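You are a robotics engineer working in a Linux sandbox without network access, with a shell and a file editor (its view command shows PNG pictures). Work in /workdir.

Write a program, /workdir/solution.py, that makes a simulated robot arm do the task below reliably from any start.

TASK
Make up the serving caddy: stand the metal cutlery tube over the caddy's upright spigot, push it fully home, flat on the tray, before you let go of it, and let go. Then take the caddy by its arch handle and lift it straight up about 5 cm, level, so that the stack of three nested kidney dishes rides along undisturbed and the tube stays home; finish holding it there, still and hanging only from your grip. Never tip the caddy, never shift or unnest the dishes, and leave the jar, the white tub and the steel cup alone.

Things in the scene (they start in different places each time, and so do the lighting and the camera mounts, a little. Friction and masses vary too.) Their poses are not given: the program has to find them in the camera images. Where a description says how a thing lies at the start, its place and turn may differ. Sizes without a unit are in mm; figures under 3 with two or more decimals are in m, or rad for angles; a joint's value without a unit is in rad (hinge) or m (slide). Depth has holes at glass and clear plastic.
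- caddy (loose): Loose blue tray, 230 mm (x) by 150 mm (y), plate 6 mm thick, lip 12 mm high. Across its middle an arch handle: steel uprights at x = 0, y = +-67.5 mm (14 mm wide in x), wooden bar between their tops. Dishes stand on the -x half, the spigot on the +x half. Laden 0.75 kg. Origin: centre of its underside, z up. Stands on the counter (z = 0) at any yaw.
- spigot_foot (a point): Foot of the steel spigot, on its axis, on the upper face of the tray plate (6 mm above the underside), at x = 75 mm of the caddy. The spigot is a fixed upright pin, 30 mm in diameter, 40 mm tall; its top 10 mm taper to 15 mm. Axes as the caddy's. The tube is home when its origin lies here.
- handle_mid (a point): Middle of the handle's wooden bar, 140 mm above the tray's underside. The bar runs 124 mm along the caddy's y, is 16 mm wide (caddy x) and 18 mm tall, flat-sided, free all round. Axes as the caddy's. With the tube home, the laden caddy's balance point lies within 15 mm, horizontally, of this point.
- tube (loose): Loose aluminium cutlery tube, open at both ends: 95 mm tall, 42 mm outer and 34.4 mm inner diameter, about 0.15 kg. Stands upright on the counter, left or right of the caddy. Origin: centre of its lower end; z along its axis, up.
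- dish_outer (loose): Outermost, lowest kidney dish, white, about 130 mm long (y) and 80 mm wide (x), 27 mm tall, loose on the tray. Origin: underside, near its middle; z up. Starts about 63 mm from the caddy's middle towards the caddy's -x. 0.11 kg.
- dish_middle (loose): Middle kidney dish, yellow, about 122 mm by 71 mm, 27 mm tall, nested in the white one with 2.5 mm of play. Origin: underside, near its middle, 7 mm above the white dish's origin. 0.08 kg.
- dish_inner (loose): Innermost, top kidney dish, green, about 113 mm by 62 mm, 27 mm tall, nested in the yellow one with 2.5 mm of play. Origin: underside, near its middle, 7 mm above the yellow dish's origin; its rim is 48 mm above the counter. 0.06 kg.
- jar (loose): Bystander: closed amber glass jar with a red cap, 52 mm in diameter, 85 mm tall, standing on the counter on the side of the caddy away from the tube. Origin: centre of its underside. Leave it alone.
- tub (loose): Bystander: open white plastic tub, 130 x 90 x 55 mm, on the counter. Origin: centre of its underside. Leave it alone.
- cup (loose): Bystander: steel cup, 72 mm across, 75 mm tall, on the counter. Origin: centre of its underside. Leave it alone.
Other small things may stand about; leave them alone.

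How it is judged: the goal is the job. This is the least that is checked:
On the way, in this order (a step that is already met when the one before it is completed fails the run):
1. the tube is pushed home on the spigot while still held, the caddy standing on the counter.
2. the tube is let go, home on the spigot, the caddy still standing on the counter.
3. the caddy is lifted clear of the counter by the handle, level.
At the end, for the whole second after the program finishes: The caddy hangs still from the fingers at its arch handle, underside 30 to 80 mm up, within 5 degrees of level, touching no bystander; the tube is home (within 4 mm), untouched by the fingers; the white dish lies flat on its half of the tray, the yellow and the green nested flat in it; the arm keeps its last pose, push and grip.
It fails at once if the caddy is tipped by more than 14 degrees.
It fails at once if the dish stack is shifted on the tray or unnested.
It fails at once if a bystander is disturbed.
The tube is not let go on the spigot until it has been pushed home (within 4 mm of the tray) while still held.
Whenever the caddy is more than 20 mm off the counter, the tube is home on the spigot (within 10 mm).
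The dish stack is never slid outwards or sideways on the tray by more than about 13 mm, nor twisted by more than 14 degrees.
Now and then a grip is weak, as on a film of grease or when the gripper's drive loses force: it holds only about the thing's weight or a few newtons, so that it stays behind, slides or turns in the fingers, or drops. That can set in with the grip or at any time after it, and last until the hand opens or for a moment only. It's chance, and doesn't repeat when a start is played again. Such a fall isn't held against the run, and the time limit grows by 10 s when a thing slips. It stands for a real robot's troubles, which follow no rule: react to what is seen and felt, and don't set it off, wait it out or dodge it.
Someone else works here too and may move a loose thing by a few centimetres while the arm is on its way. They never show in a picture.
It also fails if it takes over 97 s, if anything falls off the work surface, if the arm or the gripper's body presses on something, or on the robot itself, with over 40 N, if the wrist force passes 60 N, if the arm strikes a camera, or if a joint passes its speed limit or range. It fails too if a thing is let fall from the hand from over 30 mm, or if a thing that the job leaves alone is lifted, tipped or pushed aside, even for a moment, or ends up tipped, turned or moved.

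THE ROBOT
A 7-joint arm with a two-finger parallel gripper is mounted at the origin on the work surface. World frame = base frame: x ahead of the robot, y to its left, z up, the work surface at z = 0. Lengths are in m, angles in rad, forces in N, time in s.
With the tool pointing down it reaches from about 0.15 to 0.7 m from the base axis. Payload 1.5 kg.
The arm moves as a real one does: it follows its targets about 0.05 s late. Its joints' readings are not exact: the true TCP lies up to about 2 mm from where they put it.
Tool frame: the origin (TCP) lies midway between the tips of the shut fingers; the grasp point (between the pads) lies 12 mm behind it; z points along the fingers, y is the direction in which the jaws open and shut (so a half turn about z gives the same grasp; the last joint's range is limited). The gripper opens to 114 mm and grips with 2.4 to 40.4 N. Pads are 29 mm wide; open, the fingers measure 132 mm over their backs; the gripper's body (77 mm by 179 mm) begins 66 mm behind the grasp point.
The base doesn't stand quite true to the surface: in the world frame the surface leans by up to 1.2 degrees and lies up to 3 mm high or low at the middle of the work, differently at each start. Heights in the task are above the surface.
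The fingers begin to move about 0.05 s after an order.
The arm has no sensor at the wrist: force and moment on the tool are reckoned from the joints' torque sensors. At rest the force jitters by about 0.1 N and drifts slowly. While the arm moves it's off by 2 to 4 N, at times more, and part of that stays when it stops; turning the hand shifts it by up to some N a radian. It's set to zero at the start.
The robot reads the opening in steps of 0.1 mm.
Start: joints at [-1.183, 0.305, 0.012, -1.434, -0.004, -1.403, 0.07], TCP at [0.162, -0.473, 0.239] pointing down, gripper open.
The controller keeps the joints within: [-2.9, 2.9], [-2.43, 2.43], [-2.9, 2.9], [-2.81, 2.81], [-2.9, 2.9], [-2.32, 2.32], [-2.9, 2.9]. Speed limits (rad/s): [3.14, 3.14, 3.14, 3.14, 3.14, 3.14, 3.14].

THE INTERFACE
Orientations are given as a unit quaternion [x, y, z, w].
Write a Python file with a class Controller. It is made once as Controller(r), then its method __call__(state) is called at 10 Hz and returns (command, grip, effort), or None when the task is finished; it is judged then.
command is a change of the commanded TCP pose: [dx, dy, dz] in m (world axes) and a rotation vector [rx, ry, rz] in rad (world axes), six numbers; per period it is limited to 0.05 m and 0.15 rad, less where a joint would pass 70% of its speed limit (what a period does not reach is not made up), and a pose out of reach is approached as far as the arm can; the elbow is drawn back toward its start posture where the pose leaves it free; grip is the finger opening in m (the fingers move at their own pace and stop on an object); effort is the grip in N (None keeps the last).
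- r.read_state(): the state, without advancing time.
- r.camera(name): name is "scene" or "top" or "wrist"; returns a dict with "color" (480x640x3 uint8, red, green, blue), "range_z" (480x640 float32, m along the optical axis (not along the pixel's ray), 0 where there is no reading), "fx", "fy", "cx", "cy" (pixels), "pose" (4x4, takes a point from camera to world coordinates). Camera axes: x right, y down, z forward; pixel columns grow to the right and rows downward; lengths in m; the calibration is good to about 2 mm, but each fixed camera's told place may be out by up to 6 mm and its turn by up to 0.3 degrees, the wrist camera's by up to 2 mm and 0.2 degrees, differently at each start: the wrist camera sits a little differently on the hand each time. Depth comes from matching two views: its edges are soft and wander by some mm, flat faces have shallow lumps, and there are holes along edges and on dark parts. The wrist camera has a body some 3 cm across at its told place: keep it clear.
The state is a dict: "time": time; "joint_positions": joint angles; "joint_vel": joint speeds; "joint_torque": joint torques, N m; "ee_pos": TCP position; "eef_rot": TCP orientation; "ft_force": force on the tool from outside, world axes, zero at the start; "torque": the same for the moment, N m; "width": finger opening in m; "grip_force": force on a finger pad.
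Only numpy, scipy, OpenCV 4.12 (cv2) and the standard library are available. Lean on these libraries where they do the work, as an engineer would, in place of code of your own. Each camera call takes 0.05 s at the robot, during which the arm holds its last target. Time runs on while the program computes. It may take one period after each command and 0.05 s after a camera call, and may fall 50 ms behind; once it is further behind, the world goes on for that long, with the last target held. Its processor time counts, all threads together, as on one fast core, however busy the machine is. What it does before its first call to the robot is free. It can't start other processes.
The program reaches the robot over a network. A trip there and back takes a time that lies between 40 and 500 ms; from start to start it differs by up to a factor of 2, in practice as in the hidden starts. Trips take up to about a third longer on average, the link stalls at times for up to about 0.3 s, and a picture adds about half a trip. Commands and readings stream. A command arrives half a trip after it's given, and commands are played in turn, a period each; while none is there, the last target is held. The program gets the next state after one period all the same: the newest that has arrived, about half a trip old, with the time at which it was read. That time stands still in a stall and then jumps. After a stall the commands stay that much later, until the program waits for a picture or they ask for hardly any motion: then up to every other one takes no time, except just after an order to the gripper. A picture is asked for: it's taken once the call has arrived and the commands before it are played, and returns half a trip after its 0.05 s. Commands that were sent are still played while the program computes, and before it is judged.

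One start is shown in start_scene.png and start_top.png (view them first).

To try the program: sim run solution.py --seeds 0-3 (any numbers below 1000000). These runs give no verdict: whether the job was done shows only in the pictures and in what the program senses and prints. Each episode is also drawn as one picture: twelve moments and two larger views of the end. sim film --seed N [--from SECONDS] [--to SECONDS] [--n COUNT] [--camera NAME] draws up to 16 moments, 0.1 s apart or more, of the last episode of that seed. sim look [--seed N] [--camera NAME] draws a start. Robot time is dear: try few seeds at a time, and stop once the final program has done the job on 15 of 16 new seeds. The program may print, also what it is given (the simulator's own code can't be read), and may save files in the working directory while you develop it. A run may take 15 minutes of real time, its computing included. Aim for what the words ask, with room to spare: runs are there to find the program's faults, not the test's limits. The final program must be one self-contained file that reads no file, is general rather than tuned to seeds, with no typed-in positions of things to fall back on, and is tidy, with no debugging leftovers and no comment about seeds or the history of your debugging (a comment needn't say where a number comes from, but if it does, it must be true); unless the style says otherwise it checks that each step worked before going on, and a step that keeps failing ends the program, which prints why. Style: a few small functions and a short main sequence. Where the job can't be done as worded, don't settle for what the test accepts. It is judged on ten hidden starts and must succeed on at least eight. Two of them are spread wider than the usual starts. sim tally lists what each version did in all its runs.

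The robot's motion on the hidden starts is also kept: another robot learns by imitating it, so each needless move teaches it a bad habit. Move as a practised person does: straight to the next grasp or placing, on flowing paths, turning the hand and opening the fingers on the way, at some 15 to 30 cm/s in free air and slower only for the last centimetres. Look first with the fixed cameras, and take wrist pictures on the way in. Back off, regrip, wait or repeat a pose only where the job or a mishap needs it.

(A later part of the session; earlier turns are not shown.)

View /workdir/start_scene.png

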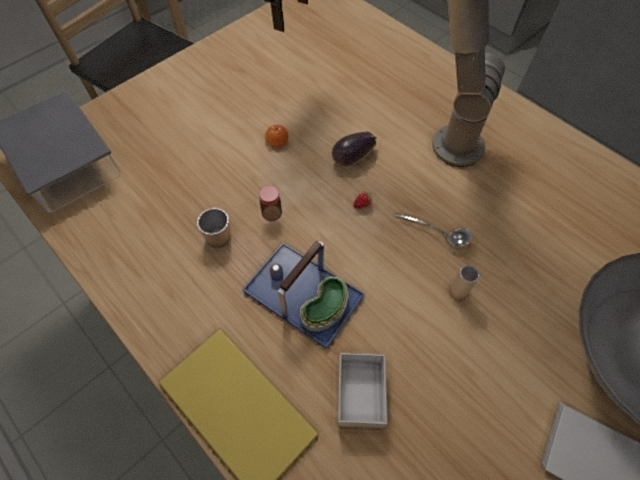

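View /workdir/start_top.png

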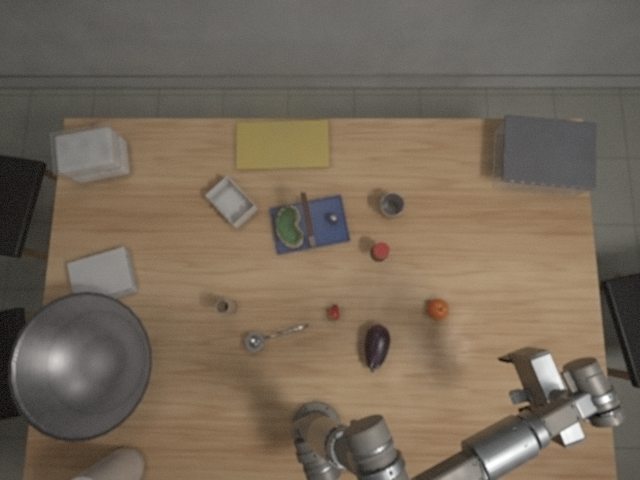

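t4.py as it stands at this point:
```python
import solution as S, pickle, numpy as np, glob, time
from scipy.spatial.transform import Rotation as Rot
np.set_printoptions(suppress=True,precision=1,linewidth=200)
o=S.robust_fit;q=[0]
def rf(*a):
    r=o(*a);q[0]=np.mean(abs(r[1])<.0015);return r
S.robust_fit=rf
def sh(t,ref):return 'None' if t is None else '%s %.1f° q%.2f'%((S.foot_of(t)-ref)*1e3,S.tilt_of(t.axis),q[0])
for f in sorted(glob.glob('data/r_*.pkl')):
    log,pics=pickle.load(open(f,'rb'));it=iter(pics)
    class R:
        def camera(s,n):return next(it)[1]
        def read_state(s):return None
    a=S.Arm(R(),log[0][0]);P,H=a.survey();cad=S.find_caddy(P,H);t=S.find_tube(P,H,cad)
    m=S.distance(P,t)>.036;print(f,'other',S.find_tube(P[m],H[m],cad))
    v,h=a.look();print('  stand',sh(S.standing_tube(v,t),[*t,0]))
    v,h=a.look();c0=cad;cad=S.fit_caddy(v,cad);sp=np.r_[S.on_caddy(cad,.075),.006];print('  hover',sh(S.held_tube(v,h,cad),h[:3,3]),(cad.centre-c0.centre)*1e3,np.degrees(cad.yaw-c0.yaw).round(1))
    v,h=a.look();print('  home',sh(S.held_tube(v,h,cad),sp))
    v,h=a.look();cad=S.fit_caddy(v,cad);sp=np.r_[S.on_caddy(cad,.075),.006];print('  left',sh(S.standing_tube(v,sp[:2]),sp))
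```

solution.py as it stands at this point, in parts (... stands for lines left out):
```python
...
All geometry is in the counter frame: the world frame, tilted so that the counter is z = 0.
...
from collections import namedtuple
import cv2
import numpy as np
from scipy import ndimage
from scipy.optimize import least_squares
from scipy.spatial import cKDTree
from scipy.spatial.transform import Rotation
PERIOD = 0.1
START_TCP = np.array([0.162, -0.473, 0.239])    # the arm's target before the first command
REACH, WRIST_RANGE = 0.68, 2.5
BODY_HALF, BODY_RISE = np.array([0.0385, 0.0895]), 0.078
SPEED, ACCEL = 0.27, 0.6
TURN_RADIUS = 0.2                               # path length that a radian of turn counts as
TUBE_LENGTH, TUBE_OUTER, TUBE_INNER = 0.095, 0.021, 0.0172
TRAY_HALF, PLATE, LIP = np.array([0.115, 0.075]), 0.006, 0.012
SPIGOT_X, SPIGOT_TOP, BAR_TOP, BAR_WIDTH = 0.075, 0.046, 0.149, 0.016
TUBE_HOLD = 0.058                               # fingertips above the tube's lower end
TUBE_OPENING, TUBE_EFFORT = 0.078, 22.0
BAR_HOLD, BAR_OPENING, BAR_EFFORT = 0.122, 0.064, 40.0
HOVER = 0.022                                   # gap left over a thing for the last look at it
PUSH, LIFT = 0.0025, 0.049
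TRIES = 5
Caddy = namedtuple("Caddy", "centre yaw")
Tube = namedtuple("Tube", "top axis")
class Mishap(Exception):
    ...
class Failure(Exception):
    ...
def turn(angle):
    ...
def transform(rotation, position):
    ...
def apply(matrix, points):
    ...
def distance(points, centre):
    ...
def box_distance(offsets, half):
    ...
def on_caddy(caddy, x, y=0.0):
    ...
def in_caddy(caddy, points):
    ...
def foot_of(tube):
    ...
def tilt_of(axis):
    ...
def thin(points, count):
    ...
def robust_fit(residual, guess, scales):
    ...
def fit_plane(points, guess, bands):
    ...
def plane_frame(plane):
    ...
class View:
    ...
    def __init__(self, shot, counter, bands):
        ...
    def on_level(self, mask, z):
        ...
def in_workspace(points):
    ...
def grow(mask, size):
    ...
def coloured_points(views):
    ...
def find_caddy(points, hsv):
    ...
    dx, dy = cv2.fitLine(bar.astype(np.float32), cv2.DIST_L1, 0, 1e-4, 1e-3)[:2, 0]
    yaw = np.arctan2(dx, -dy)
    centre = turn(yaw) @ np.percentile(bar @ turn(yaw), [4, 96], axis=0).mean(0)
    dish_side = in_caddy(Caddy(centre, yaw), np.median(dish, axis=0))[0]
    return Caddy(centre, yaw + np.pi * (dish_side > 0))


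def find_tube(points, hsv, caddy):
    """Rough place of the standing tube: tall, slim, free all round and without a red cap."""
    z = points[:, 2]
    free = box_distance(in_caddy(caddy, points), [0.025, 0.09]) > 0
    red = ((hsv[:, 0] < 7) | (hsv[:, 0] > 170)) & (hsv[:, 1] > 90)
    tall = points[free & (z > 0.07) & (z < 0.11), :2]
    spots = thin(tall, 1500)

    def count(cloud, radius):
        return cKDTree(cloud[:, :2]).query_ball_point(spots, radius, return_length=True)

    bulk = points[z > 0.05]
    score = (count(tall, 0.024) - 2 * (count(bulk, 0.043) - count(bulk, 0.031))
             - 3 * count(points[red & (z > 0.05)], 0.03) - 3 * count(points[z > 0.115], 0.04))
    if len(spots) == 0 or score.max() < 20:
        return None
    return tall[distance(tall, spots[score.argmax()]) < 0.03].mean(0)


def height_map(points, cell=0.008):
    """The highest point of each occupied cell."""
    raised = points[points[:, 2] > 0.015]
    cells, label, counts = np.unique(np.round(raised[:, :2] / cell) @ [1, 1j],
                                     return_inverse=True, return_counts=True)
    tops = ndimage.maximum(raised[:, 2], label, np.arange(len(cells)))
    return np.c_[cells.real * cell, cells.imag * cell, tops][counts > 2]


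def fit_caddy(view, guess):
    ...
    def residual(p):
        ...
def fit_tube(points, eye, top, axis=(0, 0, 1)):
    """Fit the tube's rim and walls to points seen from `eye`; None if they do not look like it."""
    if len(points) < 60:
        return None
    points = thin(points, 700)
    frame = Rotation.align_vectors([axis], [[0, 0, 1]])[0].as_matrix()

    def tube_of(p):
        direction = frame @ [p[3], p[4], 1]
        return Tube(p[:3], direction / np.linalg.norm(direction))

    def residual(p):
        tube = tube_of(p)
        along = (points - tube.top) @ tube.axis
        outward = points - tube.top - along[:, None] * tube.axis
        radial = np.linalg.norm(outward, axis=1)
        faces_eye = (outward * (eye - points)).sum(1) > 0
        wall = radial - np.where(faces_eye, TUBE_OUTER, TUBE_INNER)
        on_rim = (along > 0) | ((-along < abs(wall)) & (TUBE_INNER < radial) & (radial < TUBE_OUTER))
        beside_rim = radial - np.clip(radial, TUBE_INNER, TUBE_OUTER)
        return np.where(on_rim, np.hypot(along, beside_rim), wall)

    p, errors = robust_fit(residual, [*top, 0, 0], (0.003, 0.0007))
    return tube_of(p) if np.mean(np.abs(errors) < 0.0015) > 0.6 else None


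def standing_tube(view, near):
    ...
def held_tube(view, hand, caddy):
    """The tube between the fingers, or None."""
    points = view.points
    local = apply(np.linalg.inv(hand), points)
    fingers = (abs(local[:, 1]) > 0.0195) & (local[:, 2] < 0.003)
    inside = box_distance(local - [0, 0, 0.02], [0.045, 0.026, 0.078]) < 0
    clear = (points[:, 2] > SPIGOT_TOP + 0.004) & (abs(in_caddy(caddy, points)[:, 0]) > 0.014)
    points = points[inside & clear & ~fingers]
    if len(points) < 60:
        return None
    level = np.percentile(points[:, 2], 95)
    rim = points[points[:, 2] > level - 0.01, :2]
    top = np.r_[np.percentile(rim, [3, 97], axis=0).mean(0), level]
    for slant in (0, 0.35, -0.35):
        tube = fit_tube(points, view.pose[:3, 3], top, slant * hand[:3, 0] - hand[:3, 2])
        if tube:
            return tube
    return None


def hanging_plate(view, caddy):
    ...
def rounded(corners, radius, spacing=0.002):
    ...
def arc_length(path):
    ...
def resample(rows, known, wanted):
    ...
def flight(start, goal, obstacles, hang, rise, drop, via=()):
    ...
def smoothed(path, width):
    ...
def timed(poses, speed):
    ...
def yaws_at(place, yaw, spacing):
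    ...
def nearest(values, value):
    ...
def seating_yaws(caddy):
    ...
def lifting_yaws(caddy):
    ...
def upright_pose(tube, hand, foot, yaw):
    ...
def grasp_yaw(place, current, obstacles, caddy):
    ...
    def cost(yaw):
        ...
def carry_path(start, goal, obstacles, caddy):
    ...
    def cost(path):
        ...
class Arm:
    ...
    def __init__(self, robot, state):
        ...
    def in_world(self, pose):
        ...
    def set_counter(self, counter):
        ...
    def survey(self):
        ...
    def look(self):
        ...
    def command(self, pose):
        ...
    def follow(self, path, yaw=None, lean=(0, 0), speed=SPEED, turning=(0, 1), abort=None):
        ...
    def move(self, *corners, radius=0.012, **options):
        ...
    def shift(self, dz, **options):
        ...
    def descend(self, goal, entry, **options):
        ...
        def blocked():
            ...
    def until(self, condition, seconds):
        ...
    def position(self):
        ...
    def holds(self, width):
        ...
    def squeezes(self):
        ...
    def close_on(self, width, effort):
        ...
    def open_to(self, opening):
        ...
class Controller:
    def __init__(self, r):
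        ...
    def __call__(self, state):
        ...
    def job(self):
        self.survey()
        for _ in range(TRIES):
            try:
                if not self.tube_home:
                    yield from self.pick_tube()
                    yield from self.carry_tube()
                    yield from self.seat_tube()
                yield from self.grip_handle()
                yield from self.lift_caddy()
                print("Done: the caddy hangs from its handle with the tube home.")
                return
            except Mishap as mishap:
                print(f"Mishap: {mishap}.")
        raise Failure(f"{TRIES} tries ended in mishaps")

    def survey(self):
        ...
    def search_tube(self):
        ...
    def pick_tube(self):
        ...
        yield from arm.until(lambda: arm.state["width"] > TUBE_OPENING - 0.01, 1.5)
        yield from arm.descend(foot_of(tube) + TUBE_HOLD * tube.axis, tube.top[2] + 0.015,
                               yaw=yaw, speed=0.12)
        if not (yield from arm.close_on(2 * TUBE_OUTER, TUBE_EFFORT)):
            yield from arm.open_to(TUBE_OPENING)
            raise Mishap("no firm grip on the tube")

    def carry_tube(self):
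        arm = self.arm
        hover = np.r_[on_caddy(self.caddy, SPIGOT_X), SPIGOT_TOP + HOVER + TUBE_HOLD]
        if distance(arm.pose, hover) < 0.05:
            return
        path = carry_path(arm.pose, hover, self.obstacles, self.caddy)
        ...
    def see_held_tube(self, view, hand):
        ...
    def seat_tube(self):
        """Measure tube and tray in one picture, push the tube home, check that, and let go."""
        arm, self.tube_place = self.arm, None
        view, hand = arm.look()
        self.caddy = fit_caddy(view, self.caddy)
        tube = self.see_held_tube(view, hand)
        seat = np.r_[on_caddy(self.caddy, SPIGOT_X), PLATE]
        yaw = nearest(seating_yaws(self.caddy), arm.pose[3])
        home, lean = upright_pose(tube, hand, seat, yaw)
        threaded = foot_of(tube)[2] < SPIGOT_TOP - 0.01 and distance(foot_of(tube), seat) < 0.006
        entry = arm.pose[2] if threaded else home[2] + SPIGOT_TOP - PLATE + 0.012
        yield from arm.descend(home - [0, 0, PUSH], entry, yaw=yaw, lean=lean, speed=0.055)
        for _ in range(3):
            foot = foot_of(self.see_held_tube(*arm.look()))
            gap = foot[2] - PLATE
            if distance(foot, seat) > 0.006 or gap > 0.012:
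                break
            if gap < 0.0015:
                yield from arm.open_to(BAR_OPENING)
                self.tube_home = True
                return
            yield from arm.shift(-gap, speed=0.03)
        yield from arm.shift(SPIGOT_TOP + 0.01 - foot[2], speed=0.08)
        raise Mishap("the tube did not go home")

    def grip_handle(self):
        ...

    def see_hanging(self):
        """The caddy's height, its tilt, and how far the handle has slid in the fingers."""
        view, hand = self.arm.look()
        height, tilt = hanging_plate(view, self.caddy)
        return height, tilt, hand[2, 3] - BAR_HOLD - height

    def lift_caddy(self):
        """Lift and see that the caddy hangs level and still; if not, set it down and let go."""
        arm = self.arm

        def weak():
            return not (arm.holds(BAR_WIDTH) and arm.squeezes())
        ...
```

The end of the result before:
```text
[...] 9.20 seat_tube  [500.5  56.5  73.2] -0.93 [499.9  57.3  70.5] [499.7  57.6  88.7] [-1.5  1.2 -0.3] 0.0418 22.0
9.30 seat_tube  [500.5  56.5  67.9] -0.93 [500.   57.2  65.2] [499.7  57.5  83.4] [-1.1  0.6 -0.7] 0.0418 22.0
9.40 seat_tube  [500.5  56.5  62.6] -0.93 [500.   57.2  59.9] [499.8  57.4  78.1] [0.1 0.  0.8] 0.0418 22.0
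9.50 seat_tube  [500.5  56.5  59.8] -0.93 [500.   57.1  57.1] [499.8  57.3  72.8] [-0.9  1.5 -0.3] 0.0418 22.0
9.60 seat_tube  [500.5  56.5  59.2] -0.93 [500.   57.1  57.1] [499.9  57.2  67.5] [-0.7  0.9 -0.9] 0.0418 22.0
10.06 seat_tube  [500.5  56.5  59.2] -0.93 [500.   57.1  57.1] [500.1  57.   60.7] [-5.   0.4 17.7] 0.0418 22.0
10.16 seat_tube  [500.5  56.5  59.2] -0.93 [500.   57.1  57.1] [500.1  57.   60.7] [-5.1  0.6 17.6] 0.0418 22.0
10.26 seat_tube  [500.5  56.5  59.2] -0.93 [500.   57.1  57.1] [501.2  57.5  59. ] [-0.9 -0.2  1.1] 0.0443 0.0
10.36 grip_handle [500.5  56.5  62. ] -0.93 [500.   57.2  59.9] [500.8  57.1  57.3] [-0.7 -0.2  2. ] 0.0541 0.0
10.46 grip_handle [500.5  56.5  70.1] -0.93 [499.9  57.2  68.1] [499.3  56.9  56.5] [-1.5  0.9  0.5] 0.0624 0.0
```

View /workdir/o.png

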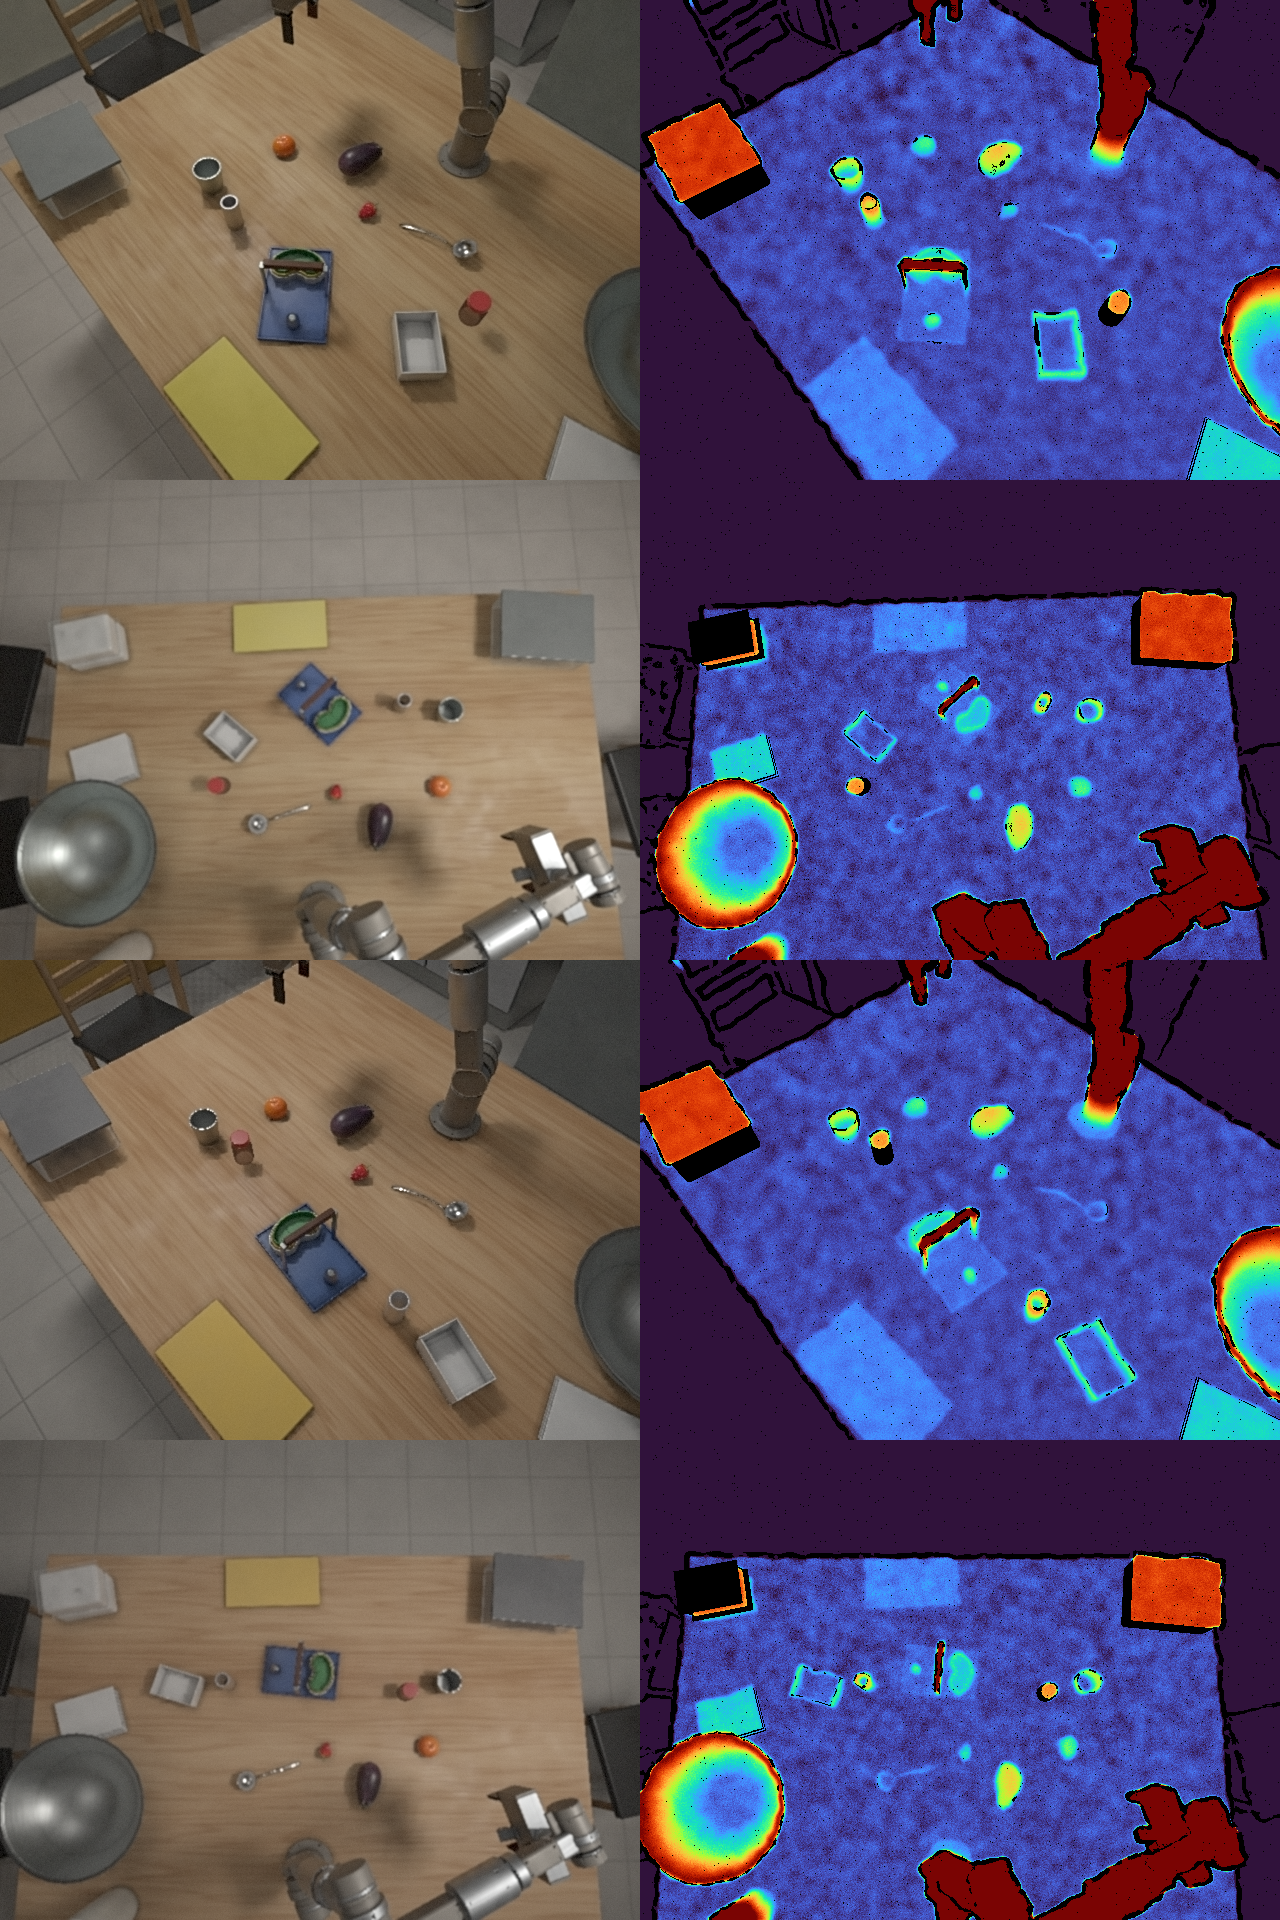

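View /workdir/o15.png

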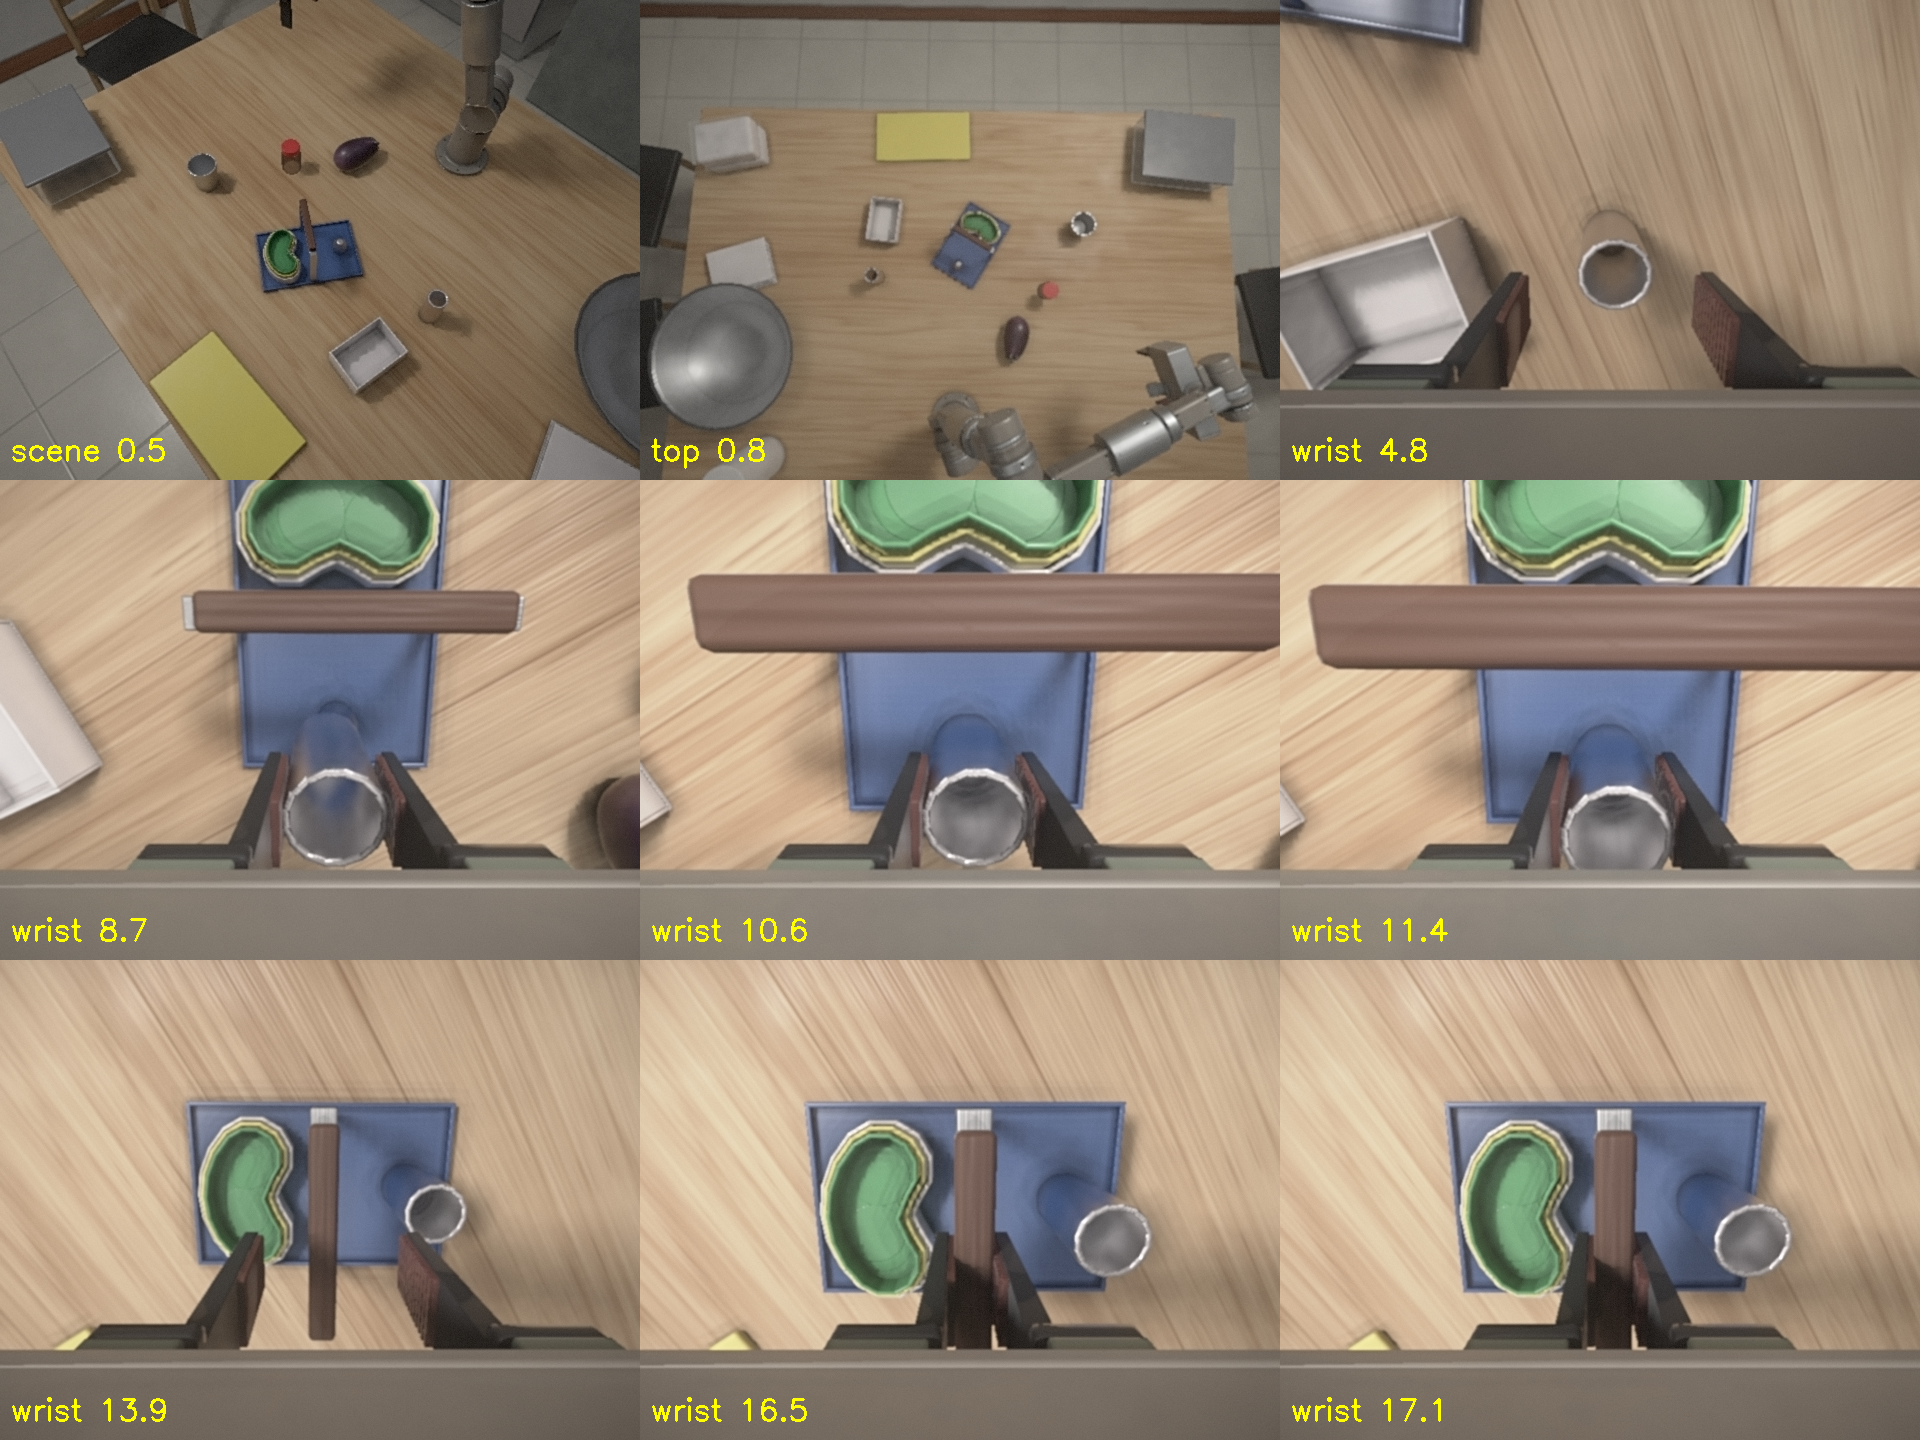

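```bash
cd /workdir; cat > t6.py <<'E'
import solution as S, pickle, numpy as np, glob, cv2
from scipy.spatial import cKDTree
from scipy import ndimage
np.set_printoptions(suppress=True,precision=3,linewidth=200)
for f in sorted(glob.glob('data/r_*.pkl'))[3:]+glob.glob('old/*.pkl')[:3]:
    log,pics=pickle.load(open(f,'rb'));it=iter(pics)
    class R:
        def camera(s,n):return next(it)[1]
    a=S.Arm(R(),log[0][0]);P,H=a.survey();cad=S.find_caddy(P,H);z=P[:,2];print(f,S.find_tube(P,H,cad))
    m=z>.055;Q=P[m];h=H[m];ij=np.round((Q[:,:2]+[0,1])/.005).astype(int);G=np.zeros((400,400),bool);G[tuple(ij.T)]=1;L,n=ndimage.label(G,np.ones((3,3)));l=L[tuple(ij.T)]
    for k in range(1,n+1):
        q=Q[l==k];c=h[l==k]
        if len(q)>40 and q[:,2].max()<.12:
            ce=np.median(q[q[:,2]>np.percentile(q[:,2],60),:2],0);r=((c[:,0]<7)|(c[:,0]>170))&(c[:,1]>90);r2=((c[:,0]<5)|(c[:,0]>170))&(c[:,1]>110)
            print('   ',ce,len(q),'z',np.percentile(q[:,2],[50,90,98]),'r',np.percentile(S.distance(q,ce),[50,90]),'red',r.sum(),r2.sum(),'hsv',np.median(c,0), 'n70',(q[:,2]>.07).sum(),'n80',(q[:,2]>.08).sum())
E
python3 t6.py
```

```text
data/r_13928.pkl [0.365 0.322]
    [ 0.246 -0.171] 1076 z [0.064 0.071 0.074] r [0.027 0.046] red 11 1 hsv [166.  52.  62.] n70 136 n80 0
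    [0.361 0.321] 436 z [0.071 0.081 0.084] r [0.018 0.023] red 0 0 hsv [ 17.  47. 115.] n70 236 n80 63
    [ 0.446 -0.285] 389 z [0.081 0.086 0.088] r [0.016 0.024] red 350 275 hsv [  3. 126. 152.] n70 351 n80 233
    [ 0.518 -0.224] 211 z [0.059 0.065 0.066] r [0.023 0.055] red 0 0 hsv [26. 24. 82.] n70 0 n80 0
data/r_15956.pkl [ 0.422 -0.2  ]
    [ 0.248 -0.168] 1140 z [0.065 0.072 0.075] r [0.027 0.046] red 16 4 hsv [160.  55.  62.] n70 238 n80 0
    [ 0.425 -0.199] 347 z [0.076 0.086 0.088] r [0.019 0.023] red 0 0 hsv [ 18.  57. 113.] n70 230 n80 120
    [0.492 0.231] 599 z [0.083 0.087 0.088] r [0.017 0.024] red 564 469 hsv [  2. 154. 156.] n70 544 n80 406
    [ 0.553 -0.326] 247 z [0.06  0.064 0.067] r [0.026 0.053] red 0 0 hsv [30. 24. 80.] n70 0 n80 0
data/r_16002.pkl [ 0.526 -0.188]
    [ 0.243 -0.168] 1227 z [0.065 0.072 0.076] r [0.029 0.047] red 22 1 hsv [ 9. 64. 60.] n70 243 n80 1
    [0.469 0.227] 601 z [0.083 0.087 0.09 ] r [0.017 0.026] red 551 462 hsv [  3. 151. 140.] n70 558 n80 430
    [ 0.526 -0.184] 364 z [0.072 0.083 0.086] r [0.018 0.024] red 0 0 hsv [ 15.   58.  101.5] n70 199 n80 73
    [ 0.542 -0.381] 264 z [0.059 0.063 0.065] r [0.028 0.044] red 0 0 hsv [12. 36. 71.] n70 0 n80 0
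data/r_16067.pkl [0.407 0.25 ]
    [ 0.24 -0.17] 1234 z [0.065 0.071 0.074] r [0.029 0.049] red 14 2 hsv [156.  57.  68.] n70 205 n80 0
    [ 0.369 -0.261] 464 z [0.083 0.087 0.089] r [0.017 0.024] red 427 353 hsv [  3. 154. 147.] n70 412 n80 296
    [0.401 0.249] 426 z [0.071 0.082 0.085] r [0.018 0.026] red 0 0 hsv [ 14.  57. 102.] n70 225 n80 77
    [ 0.568 -0.384] 303 z [0.06  0.065 0.067] r [0.03  0.048] red 0 0 hsv [16. 28. 86.] n70 0 n80 0
data/r_16221.pkl None
    [ 0.238 -0.171] 1204 z [0.066 0.073 0.076] r [0.029 0.046] red 35 5 hsv [168.  56.  56.] n70 282 n80 0
    [0.352 0.3  ] 582 z [0.084 0.087 0.089] r [0.017 0.027] red 540 482 hsv [  2. 156. 139.] n70 540 n80 419
    [ 0.547 -0.419] 162 z [0.06  0.066 0.067] r [0.019 0.035] red 0 0 hsv [40. 25. 60.] n70 0 n80 0
    [ 0.566 -0.359] 88 z [0.06  0.062 0.064] r [0.015 0.029] red 0 0 hsv [19.  96.  96.5] n70 0 n80 0
    [ 0.588 -0.252] 423 z [0.071 0.083 0.086] r [0.02  0.025] red 0 0 hsv [ 16.  70. 106.] n70 230 n80 83
data/r_17013.pkl [0.488 0.275]
    [ 0.24  -0.167] 1118 z [0.064 0.072 0.076] r [0.028 0.047] red 23 2 hsv [164.  52.  68.] n70 182 n80 2
    [ 0.442 -0.352] 450 z [0.082 0.087 0.089] r [0.019 0.03 ] red 414 330 hsv [  3.  147.5 134. ] n70 401 n80 291
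    [0.484 0.274] 374 z [0.07  0.081 0.084] r [0.018 0.026] red 0 0 hsv [18. 49. 96.] n70 183 n80 47
    [ 0.604 -0.301] 200 z [0.061 0.065 0.067] r [0.018 0.035] red 0 0 hsv [16. 13. 56.] n70 0 n80 0
    [ 0.634 -0.246] 74 z [0.058 0.061 0.063] r [0.015 0.027] red 0 0 hsv [16. 90. 90.] n70 0 n80 0
data/r_18040.pkl [0.391 0.338]
    [ 0.246 -0.17 ] 1093 z [0.065 0.072 0.074] r [0.027 0.045] red 26 0 hsv [164.  56.  67.] n70 217 n80 0
    [ 0.312 -0.327] 364 z [0.081 0.085 0.087] r [0.015 0.024] red 319 276 hsv [  2.  145.5 150. ] n70 331 n80 215
    [0.388 0.337] 494 z [0.073 0.084 0.087] r [0.019 0.023] red 0 0 hsv [ 18.  54. 108.] n70 289 n80 120
    [ 0.598 -0.372] 281 z [0.059 0.065 0.067] r [0.023 0.062] red 0 0 hsv [19. 24. 67.] n70 0 n80 0
data/r_18043.pkl None
    [ 0.244 -0.17 ] 1133 z [0.065 0.072 0.075] r [0.027 0.044] red 11 2 hsv [165.  55.  59.] n70 224 n80 0
    [ 0.506 -0.286] 430 z [0.081 0.086 0.089] r [0.016 0.029] red 334 80 hsv [  2. 108. 151.] n70 370 n80 250
    [ 0.519 -0.422] 285 z [0.06  0.064 0.066] r [0.031 0.048] red 0 0 hsv [18. 31. 60.] n70 0 n80 0
    [0.528 0.252] 426 z [0.071 0.082 0.084] r [0.019 0.026] red 0 0 hsv [ 14.  48. 106.] n70 236 n80 73
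data/r_18850.pkl [ 0.51  -0.328]
    [ 0.243 -0.173] 1174 z [0.065 0.072 0.074] r [0.029 0.047] red 6 0 hsv [155.  52.  77.] n70 255 n80 0
    [0.371 0.343] 589 z [0.083 0.087 0.088] r [0.017 0.025] red 557 490 hsv [  1. 152. 121.] n70 542 n80 401
    [ 0.512 -0.327] 408 z [0.074 0.084 0.086] r [0.019 0.025] red 0 0 hsv [17. 75. 98.] n70 265 n80 104
    [ 0.556 -0.26 ] 229 z [0.06  0.064 0.066] r [0.027 0.048] red 0 0 hsv [15. 18. 77.] n70 0 n80 0
old/r_7062.pkl [ 0.345 -0.318]
    [ 0.248 -0.169] 1138 z [0.065 0.072 0.075] r [0.027 0.046] red 85 17 hsv [168.   59.5  66. ] n70 229 n80 0
    [ 0.342 -0.319] 363 z [0.076 0.087 0.092] r [0.02  0.028] red 0 0 hsv [ 14.  80. 122.] n70 226 n80 128
    [0.384 0.204] 553 z [0.084 0.087 0.089] r [0.017 0.024] red 510 440 hsv [  2. 154. 146.] n70 505 n80 390
    [ 0.533 -0.271] 152 z [0.059 0.064 0.065] r [0.021 0.04 ] red 0 0 hsv [18.5 11.  70. ] n70 0 n80 0
    [ 0.554 -0.21 ] 86 z [0.06  0.063 0.064] r [0.016 0.031] red 0 0 hsv [14. 96. 96.] n70 0 n80 0
old/r_5350.pkl [0.374 0.359]
    [ 0.244 -0.173] 1127 z [0.065 0.072 0.075] r [0.029 0.046] red 43 9 hsv [165.  64.  51.] n70 207 n80 0
    [0.373 0.359] 526 z [0.072 0.083 0.086] r [0.019 0.023] red 0 0 hsv [ 17.  63. 115.] n70 295 n80 91
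    [ 0.399 -0.21 ] 448 z [0.082 0.086 0.088] r [0.017 0.026] red 430 358 hsv [  2. 162. 127.] n70 402 n80 281
    [ 0.536 -0.288] 150 z [0.06  0.064 0.066] r [0.018 0.034] red 0 0 hsv [10. 26. 60.] n70 0 n80 0
    [ 0.571 -0.231] 84 z [0.059 0.062 0.063] r [0.014 0.025] red 0 0 hsv [14. 98. 97.] n70 0 n80 0
old/r_7010.pkl [0.395 0.208]
    [ 0.247 -0.172] 1216 z [0.066 0.073 0.075] r [0.029 0.049] red 8 0 hsv [ 4. 55. 70.] n70 269 n80 0
    [0.394 0.209] 402 z [0.07  0.082 0.085] r [0.018 0.024] red 0 0 hsv [ 15.   61.  115.5] n70 204 n80 77
    [ 0.556 -0.393] 467 z [0.081 0.087 0.089] r [0.018 0.028] red 413 315 hsv [  3. 159. 116.] n70 410 n80 265
    [ 0.671 -0.26 ] 180 z [0.061 0.067 0.069] r [0.017 0.032] red 0 0 hsv [11.  35.  62.5] n70 1 n80 0
    [ 0.696 -0.199] 86 z [0.059 0.063 0.064] r [0.015 0.028] red 0 0 hsv [13.  88.5 87.5] n70 0 n80 0
```

```bash
cd /workdir; cat > t7.py <<'E'
import solution as S, pickle, numpy as np, glob, cv2
np.set_printoptions(suppress=True,precision=3,linewidth=200)
for f,t in (('16221',(.588,-.252)),('18043',(.528,.252)),('18850',(.512,-.327))):
    log,pics=pickle.load(open('data/r_%s.pkl'%f,'rb'));it=iter(pics)
    class R:
        def camera(s,n):return next(it)[1]
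    a=S.Arm(R(),log[0][0]);P,H=a.survey();cad=S.find_caddy(P,H);z=P[:,2];d=S.distance(P,np.array(t))
    print(cad,((d<.024)&(z>.07)).sum(),((d>.031)&(d<.043)&(z>.05)).sum(),((d<.04)&(z>.115)).sum(),((z>.07)&(z<.11)).sum(),S.in_caddy(cad,np.array(t)))
    print(np.nonzero((d<.024)&(z>.07))[0].size, S.distance(S.thin(P[(z>.07)&(z<.11)],1500),np.array(t)).min())
E
python3 t7.py
```

```text
Caddy(centre=array([ 0.6  , -0.005]), yaw=np.float64(0.7465455532073975)) 203 5 0 6616 [-0.177 -0.173]
203 0.013037529880058385
Caddy(centre=array([0.566, 0.027]), yaw=np.float64(1.481164813041687)) 203 13 0 7046 [0.22  0.058]
203 0.008589547073283226
Caddy(centre=array([0.461, 0.112]), yaw=np.float64(5.375991257029124)) 241 7 0 7268 [ 0.377 -0.231]
241 0.005994097341944595
```

```bash
cd /workdir; python3 - <<'E'
s=open('solution.py').read()
def rep(a,b,new):
    global s
    i=s.index(a);j=s.index(b,i) if b else len(s);s=s[:i]+new+s[j:]
rep("def find_tube(","def height_map",'''def find_tube(points, hsv, caddy):
    """Rough place of the standing tube: tall, slim, free all round and without a red cap."""
    raised = points[:, 2] > 0.05
    xy, z, hsv = points[raised, :2], points[raised, 2], hsv[raised]
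    red = ((hsv[:, 0] < 7) | (hsv[:, 0] > 170)) & (hsv[:, 1] > 70)
    tall = (z > 0.073) & (z < 0.11) & (box_distance(in_caddy(caddy, xy), [0.025, 0.09]) > 0)
    edges = np.arange(-0.85, 0.85, 0.004)
    radius = np.hypot(*np.mgrid[-11:12, -11:12]) * 0.004

    def count(mask, inner, outer):
        cells = np.histogram2d(*xy[mask].T, (edges, edges))[0].astype(np.float32)
        return cv2.filter2D(cells, -1, ((inner <= radius) & (radius < outer)).astype(np.float32))

    score = (count(tall, 0, 0.025) - 2 * count(z > 0.055, 0.032, 0.043)
             - 3 * count(red | (z > 0.115), 0, 0.036))
    if score.max() < 30:
        return None
    best = edges[list(np.unravel_index(score.argmax(), score.shape))] + 0.002
    return xy[(z > 0.06) & (distance(xy, best) < 0.03)].mean(0)


''')
s=s.replace("fingers = (abs(local[:, 1]) > 0.0195) & (local[:, 2] < 0.003)","fingers = (abs(local[:, 1]) > 0.016) & (local[:, 2] < 0.003)")
rep("    points = points[inside & clear & ~fingers]","    for slant in",'''    middle = points[inside & clear & (abs(local[:, 1]) < 0.008)]
    points = points[inside & clear & ~fingers]
    if len(middle) < 60:
        return None
    level = np.percentile(middle[:, 2], 88)
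    rim = points[abs(points[:, 2] - level) < 0.008, :2]
    top = np.r_[np.percentile(rim, [3, 97], axis=0).mean(0), level]
''')
s=s.replace('''    return tube_of(p) if np.mean(np.abs(errors) < 0.0015) > 0.6 else None''','''    tube = tube_of(p)
    rim_seen = np.sum(abs((points - tube.top) @ tube.axis) < 0.002) > 15
    return tube if rim_seen and np.mean(np.abs(errors) < 0.0015) > 0.6 else None''')
open('solution.py','w').write(s)
E
cat > t4.py <<'E'
import solution as S, pickle, numpy as np, glob, time, cv2
np.set_printoptions(suppress=True,precision=1,linewidth=200)
o=S.robust_fit;q=[0]
def rf(*a):
    r=o(*a);q[0]=np.mean(abs(r[1])<.0015);return r
S.robust_fit=rf
ft=S.fit_tube;nr=[0,0]
def ft2(p,e,top,*a):
    t=ft(p,e,top,*a)
    if t: nr[:]=np.sum(abs((S.thin(p,700)-t.top)@t.axis)<.002),(top[2]-t.top[2])*1e3
    return t
S.fit_tube=ft2
def sh(t,ref):return 'None' if t is None else '%s %.1f° q%.2f n%d i%.1f'%((S.foot_of(t)-ref)*1e3,S.tilt_of(t.axis),q[0],*nr)
src=open('solution.py').read()
for f in sorted(glob.glob('data/r_*.pkl')+glob.glob('old/r_*.pkl')):
    log,pics=pickle.load(open(f,'rb'));it=iter(pics)
    class R:
        def camera(s,n):return next(it)[1]
        def read_state(s):return None
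    a=S.Arm(R(),log[0][0]);P,H=a.survey();cad=S.find_caddy(P,H)
    g=dict(S.__dict__);exec(src[src.index('def find_tube'):src.index('def height_map')].replace('    if score.max() < 30:','    print("%.0f"%score.max(),end=" ")\n    if score.max() < 30:'),g)
    print(f[-9:-4],end=' ');t=g['find_tube'](P,H,cad);m=S.distance(P,t)>.036;g['find_tube'](P[m],H[m],cad)
    if len(pics)<7: print(t*1e3);continue
    v,h=a.look();print('|',sh(S.standing_tube(v,t),[*t,0]),end='')
    v,h=a.look();cad=S.fit_caddy(v,cad);sp=np.r_[S.on_caddy(cad,.075),.006];print(' |',sh(S.held_tube(v,h,cad),h[:3,3]),end='')
    v,h=a.look();print(' |',sh(S.held_tube(v,h,cad),sp),end='')
    if '16067' in f:a.look()
    v,h=a.look();cad=S.fit_caddy(v,cad);sp=np.r_[S.on_caddy(cad,.075),.006];print(' |',sh(S.standing_tube(v,sp[:2]),sp))
E
python3 t4.py
```

```text
13923 180 5 | [-19.6 -11.9  -0.5] 0.4° q0.90 n124 i0.1 | [  0.5  -0.7 -56.5] 0.2° q0.93 n102 i-1.1 | [ 0.4 -0.6 -0.1] 0.1° q0.94 n102 i-0.7 | [ 1.5 -2.4 -0.9] 0.9° q0.84 n66 i-0.4
13926 165 0 | [ 0.3  2.2 -0.7] 0.7° q0.89 n118 i0.1 | [  0.3   1.3 -56.7] 0.8° q0.94 n106 i-0.9 | [ 0.3  0.3 -0.4] 0.4° q0.94 n97 i-0.7 | [ 0.1  0.2 -1.3] 0.2° q0.88 n81 i-0.2
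13927 185 0 | [-6.1 -5.6 -0.2] 1.2° q0.89 n109 i0.1 | [  0.4   1.2 -56.1] 0.4° q0.95 n114 i-1.3 | [ 0.7 -0.4 -0. ] 0.6° q0.95 n113 i-0.7 | [ 0.9  1.1 -0.7] 0.5° q0.89 n74 i-0.2
13928 172 0 | [-5.3 -1.7 -0.7] 0.2° q0.88 n111 i0.2 | [  0.1   1.5 -56.8] 0.7° q0.93 n96 i-1.3 | [ 0.8 -0.1 -0.3] 0.4° q0.93 n93 i-0.7 | [-1.2 -0.2 -1.2] 0.6° q0.87 n75 i-0.1
15956 193 1 | [-19.7 -26.2  -0.8] 0.2° q0.87 n103 i0.2 | [ -0.9   1.4 -57. ] 0.5° q0.94 n112 i-1.2 | [ 0.8 -1.1 -0.4] 0.3° q0.94 n111 i-0.5 | [-1.2  1.  -0.9] 1.0° q0.87 n76 i-0.3
16002 153 0 | [-1.2 -0.5 -0.2] 0.2° q0.91 n121 i0.1 | [ -0.5   0.2 -56.9] 0.3° q0.94 n99 i-1.3 | [-0.1 -0.6 -0.2] 0.0° q0.94 n109 i-0.5 | [-0.6  0.1 -0.8] 0.7° q0.91 n67 i-0.2
16067 168 0 | [ 1.2 -4.2 -0.2] 0.2° q0.90 n108 i0.0 | [  0.2   2.8 -56.7] 0.2° q0.95 n109 i-1.6 | [ 2.6 -1.  -0. ] 0.3° q0.94 n100 i-0.7 | [-0.1 -1.  -0.5] 0.8° q0.87 n65 i-0.4
16221 159 0 [ 586.5 -252.8]
17013 131 0 | [-3.3 -2.7 -1. ] 0.4° q0.88 n111 i0.1 | [  0.9  -0.3 -56.9] 0.4° q0.93 n100 i-1.6 | [ 1.1  0.3 -0.7] 0.3° q0.93 n88 i-0.8 | [ 1.  -0.5 -1.5] 0.5° q0.81 n79 i-0.2
18040 236 1 | [23.4 11.9 -1.2] 0.4° q0.86 n132 i0.3 | [  0.5   1.  -56.7] 0.7° q0.94 n96 i-1.5 | [-0.1  0.2 -0.6] 0.2° q0.95 n105 i-0.8 | [-1.3  0.7 -1.2] 0.6° q0.85 n60 i-0.4
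18043 148 0 [529.  252.4]
18850 193 0 | [-26.   22.8   0.2] 0.3° q0.91 n115 i0.2 | [  0.4   0.  -56.2] 0.0° q0.94 n99 i-1.7 | [-0.3 -0.5  0.6] 0.2° q0.95 n101 i-0.7 | [-2.6  1.2  0.1] 1.2° q0.88 n74 i-0.3
_5350 216 0 | [-18.1  20.8  -0.6] 0.2° q0.90 n104 i0.3 | [  1.2   0.3 -57.4] 0.0° q0.94 n105 i-1.4 | [ 0.2 -0.1 -0.2] 0.2° q0.95 n105 i-0.9 | [ 0.7  0.4 -0.8] 0.5° q0.87 n74 i-0.2
_5351 133 0 | [ 0.3  1.6 -1.2] 0.5° q0.90 n114 i0.2 | [ -1.1  -0.2 -58.1] 0.2° q0.93 n95 i-1.5 | [ 0.3 -0.2 -1. ] 0.5° q0.94 n97 i-0.6 | [ 1.   1.  -1.4] 0.4° q0.88 n66 i-0.4
_5352 174 0 | [ 14.6 -11.3  -0.4] 0.3° q0.89 n115 i0.1 | [  0.5  -0.2 -57.6] 0.5° q0.93 n100 i-1.5 | [ 0.8 -0.3 -0.3] 0.3° q0.94 n106 i-1.0 | [ 0.3  0.2 -1. ] 0.1° q0.90 n76 i-0.2
_5354 179 1 | [-1.4 -2.7 -0.9] 0.8° q0.88 n103 i0.1 | [  1.   -0.4 -58. ] 0.2° q0.93 n101 i-1.2 | [ 0.7 -0.2 -0.4] 0.3° q0.93 n91 i-1.1 | [ 0.6  0.9 -1.1] 0.2° q0.85 n63 i-0.3
_7010 165 0 | [-4.8 -0.1 -0.7] 0.1° q0.89 n122 i0.1 | [  0.    2.6 -57.2] 0.8° q0.93 n102 i-1.6 | [ 0.4 -0.7 -0.4] 0.1° q0.94 n98 i-0.7 | [-0.9 -0.9 -0.9] 0.4° q0.85 n70 i-0.3
_7034 208 0 | [ 1.6 -0.9 -0.2] 0.1° q0.90 n115 i0.1 | [ -1.1   0.7 -56.5] 0.4° q0.94 n108 i-1.5 | [0.3 0.  0.3] 0.2° q0.95 n110 i-0.9 | [ 0.3  1.1 -0.5] 0.3° q0.86 n80 i-0.2
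_7059 186 1 | [ 4.2 18.6 -0.6] 0.1° q0.91 n113 i0.1 | [  0.3   0.2 -56.1] 0.4° q0.95 n109 i-1.3 | [ 1.3 -2.2 -0.2] 0.5° q0.94 n105 i-0.7 | [ 0.9 -0.3 -1. ] 0.9° q0.90 n77 i-0.2
_7062 180 5 | [-20.2 -12.3  -0.5] 0.3° q0.89 n122 i0.2 | [  0.9  -0.2 -57.2] 0.7° q0.93 n102 i-1.1 | [ 0.7 -0.3 -0.4] 0.3° q0.93 n98 i-0.6 | [ 2.1 -0.7 -0.8] 0.6° q0.88 n67 i-0.2
```

```bash
cd /workdir; python3 - <<'E'
s=open('solution.py').read()
s=s.replace('''        yield from arm.descend(home - [0, 0, PUSH]''','''        free = arm.state["ft_force"][2]
        yield from arm.descend(home - [0, 0, PUSH]''')
s=s.replace('''            if distance(foot, seat) > 0.006 or gap > 0.012:
                break
            if gap < 0.0015:
                yield from arm.open_to(BAR_OPENING)
                self.tube_home = True
                return
''','''            if gap < 0.0018 and distance(foot, seat) < 0.006:
                yield from arm.open_to(BAR_OPENING)
                self.tube_home = True
                return
            if distance(foot, seat) > 0.006 or gap > 0.012 or arm.state["ft_force"][2] - free > 15:
                break
''')
open('solution.py','w').write(s)
import pickle,glob,numpy as np
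for f in glob.glob('data/r_*.pkl')+glob.glob('old/r_*.pkl'):
    log,_=pickle.load(open(f,'rb'));g=[l[0]['grip_force'] for l in log if l[3] in('carry_tube','lift_caddy','rise_to')]
    if g: print('%.0f'%min(g),end=' ')
E
cat > fault.py <<'E'

_Plain = Controller
class Controller(_Plain):
    n = 0; over = False
    def __call__(s, st):
        o = super().__call__(st)
        if o is None or s.over: return o
        cmd, w, e = o; ph = s.last
        phase, start, length, kind = FAULT
        if ph == phase or s.n: s.n += 1
        if s.n > start:
            if w > 0 or s.n > start + length: s.over = True
            elif kind == 'open': w = 0.0435
            elif kind == 'openbar': w = 0.0175
            else: e = 2.4
        return cmd, w, e
E
mk(){ (cat solution.py hook.py; echo "FAULT=$2"; cat fault.py) > f_$1.py; }
mk a "('carry_tube',0,5,'open')"; mk b "('carry_tube',11,2,'open')"; mk c "('lift_caddy',5,99,'weak')"; mk d "('lift_caddy',0,9,'openbar')"; mk e "('seat_tube',4,2,'open')"; mk f "('carry_tube',1,2,'open')"
i=21; for k in a b c d e f; do echo "== $k"; sim run f_$k.py --seeds $i; i=$((i+1)); done
```

```text
22 22 22 22 22 22 22 22 22 22 22 22 22 22 22 22 22 22 == a
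seed 21: ran (19.42 s, 0.17 s of it while the program computed)
  peaks (forces smoothed over 0.04 s; joint_speed as a share of its limit): {'wrist_N': 9.62, 'joint_speed': 0.38}
  printed:
    Mishap: the tube slipped out of the fingers.
    hang 0.0510 0.55 -0.0028
    hang 0.0516 0.09 -0.0028
    Done: the caddy hangs from its handle with the tube home.
    pick_tube@0.0 carry_tube@4.5 pick_tube@5.3 carry_tube@7.6 seat_tube@10.5 grip_handle@12.7 lift_caddy@16.3 @17.8 data/r_26155.pkl
seed 21 drawn, picture: /workdir/pics/film_29_21.png
1 run
== b
seed 22: ran (11.37 s, 0.38 s of it while the program computed)
  peaks (forces smoothed over 0.04 s; joint_speed as a share of its limit): {'wrist_N': 5.23, 'joint_speed': 0.35}
  printed:
    Mishap: the tube slipped out of the fingers.
    Stopped: no standing tube in sight.
    pick_tube@0.0 carry_tube@5.0 search_tube@6.9 @9.0 data/r_27199.pkl
seed 22 drawn, picture: /workdir/pics/film_30_22.png
1 run
== c
seed 23: ran (30.42 s, 0.23 s of it while the program computed)
  peaks (forces smoothed over 0.04 s; joint_speed as a share of its limit): {'wrist_N': 49.41, 'joint_speed': 0.42}; upsets: ['tube was moved 27 mm at 3.9 s']
  printed:
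    Mishap: the handle slipped in the fingers.
    Mishap: no firm grip on the handle.
    Mishap: no firm grip on the handle.
    Mishap: no firm grip on the handle.
    Mishap: the handle slipped in the fingers.
    Stopped: 5 tries ended in mishaps.
    pick_tube@0.0 carry_tube@8.7 seat_tube@10.3 grip_handle@12.8 lift_caddy@16.6 grip_handle@18.6 lift_caddy@28.1 @28.9 data/r_28070.pkl
seed 23 drawn, picture: /workdir/pics/film_31_23.png
1 run
== d
seed 24: ran (19.3 s, 0.35 s of it while the program computed)
  peaks (forces smoothed over 0.04 s; joint_speed as a share of its limit): {'wrist_N': 7.99, 'joint_speed': 0.39}; upsets: ['tube was moved 35 mm at 2.1 s']
  printed:
    Mishap: the handle slipped in the fingers.
    hang 0.0494 0.24 -0.0010
    hang 0.0500 0.18 -0.0010
    Done: the caddy hangs from its handle with the tube home.
    pick_tube@0.0 carry_tube@5.0 seat_tube@7.5 grip_handle@9.8 lift_caddy@13.5 grip_handle@14.8 lift_caddy@16.1 @17.6 data/r_29157.pkl
seed 24 drawn, picture: /workdir/pics/film_32_24.png
1 run
== e
seed 25: ran (15.85 s, 0.21 s of it while the program computed)
  peaks (forces smoothed over 0.04 s; joint_speed as a share of its limit): {'wrist_N': 31.54, 'joint_speed': 0.42}
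  printed:
    Mishap: something is in the way.
    hang 0.0495 0.38 -0.0015
    hang 0.0505 0.02 -0.0015
    Done: the caddy hangs from its handle with the tube home.
    pick_tube@0.0 carry_tube@4.6 seat_tube@6.9 grip_handle@9.4 lift_caddy@12.8 @14.3 data/r_30201.pkl
seed 25 drawn, picture: /workdir/pics/film_33_25.png
1 run
== f
seed 26: ran (17.67 s, 0.12 s of it while the program computed)
  peaks (forces smoothed over 0.04 s; joint_speed as a share of its limit): {'wrist_N': 8.03, 'joint_speed': 0.37}
  printed:
    hang 0.0494 0.36 -0.0014
    hang 0.0506 0.16 -0.0015
    Done: the caddy hangs from its handle with the tube home.
    pick_tube@0.0 carry_tube@6.2 seat_tube@8.8 grip_handle@11.0 lift_caddy@14.6 @16.0 data/r_31249.pkl
seed 26 drawn, picture: /workdir/pics/film_34_26.png
1 run
```

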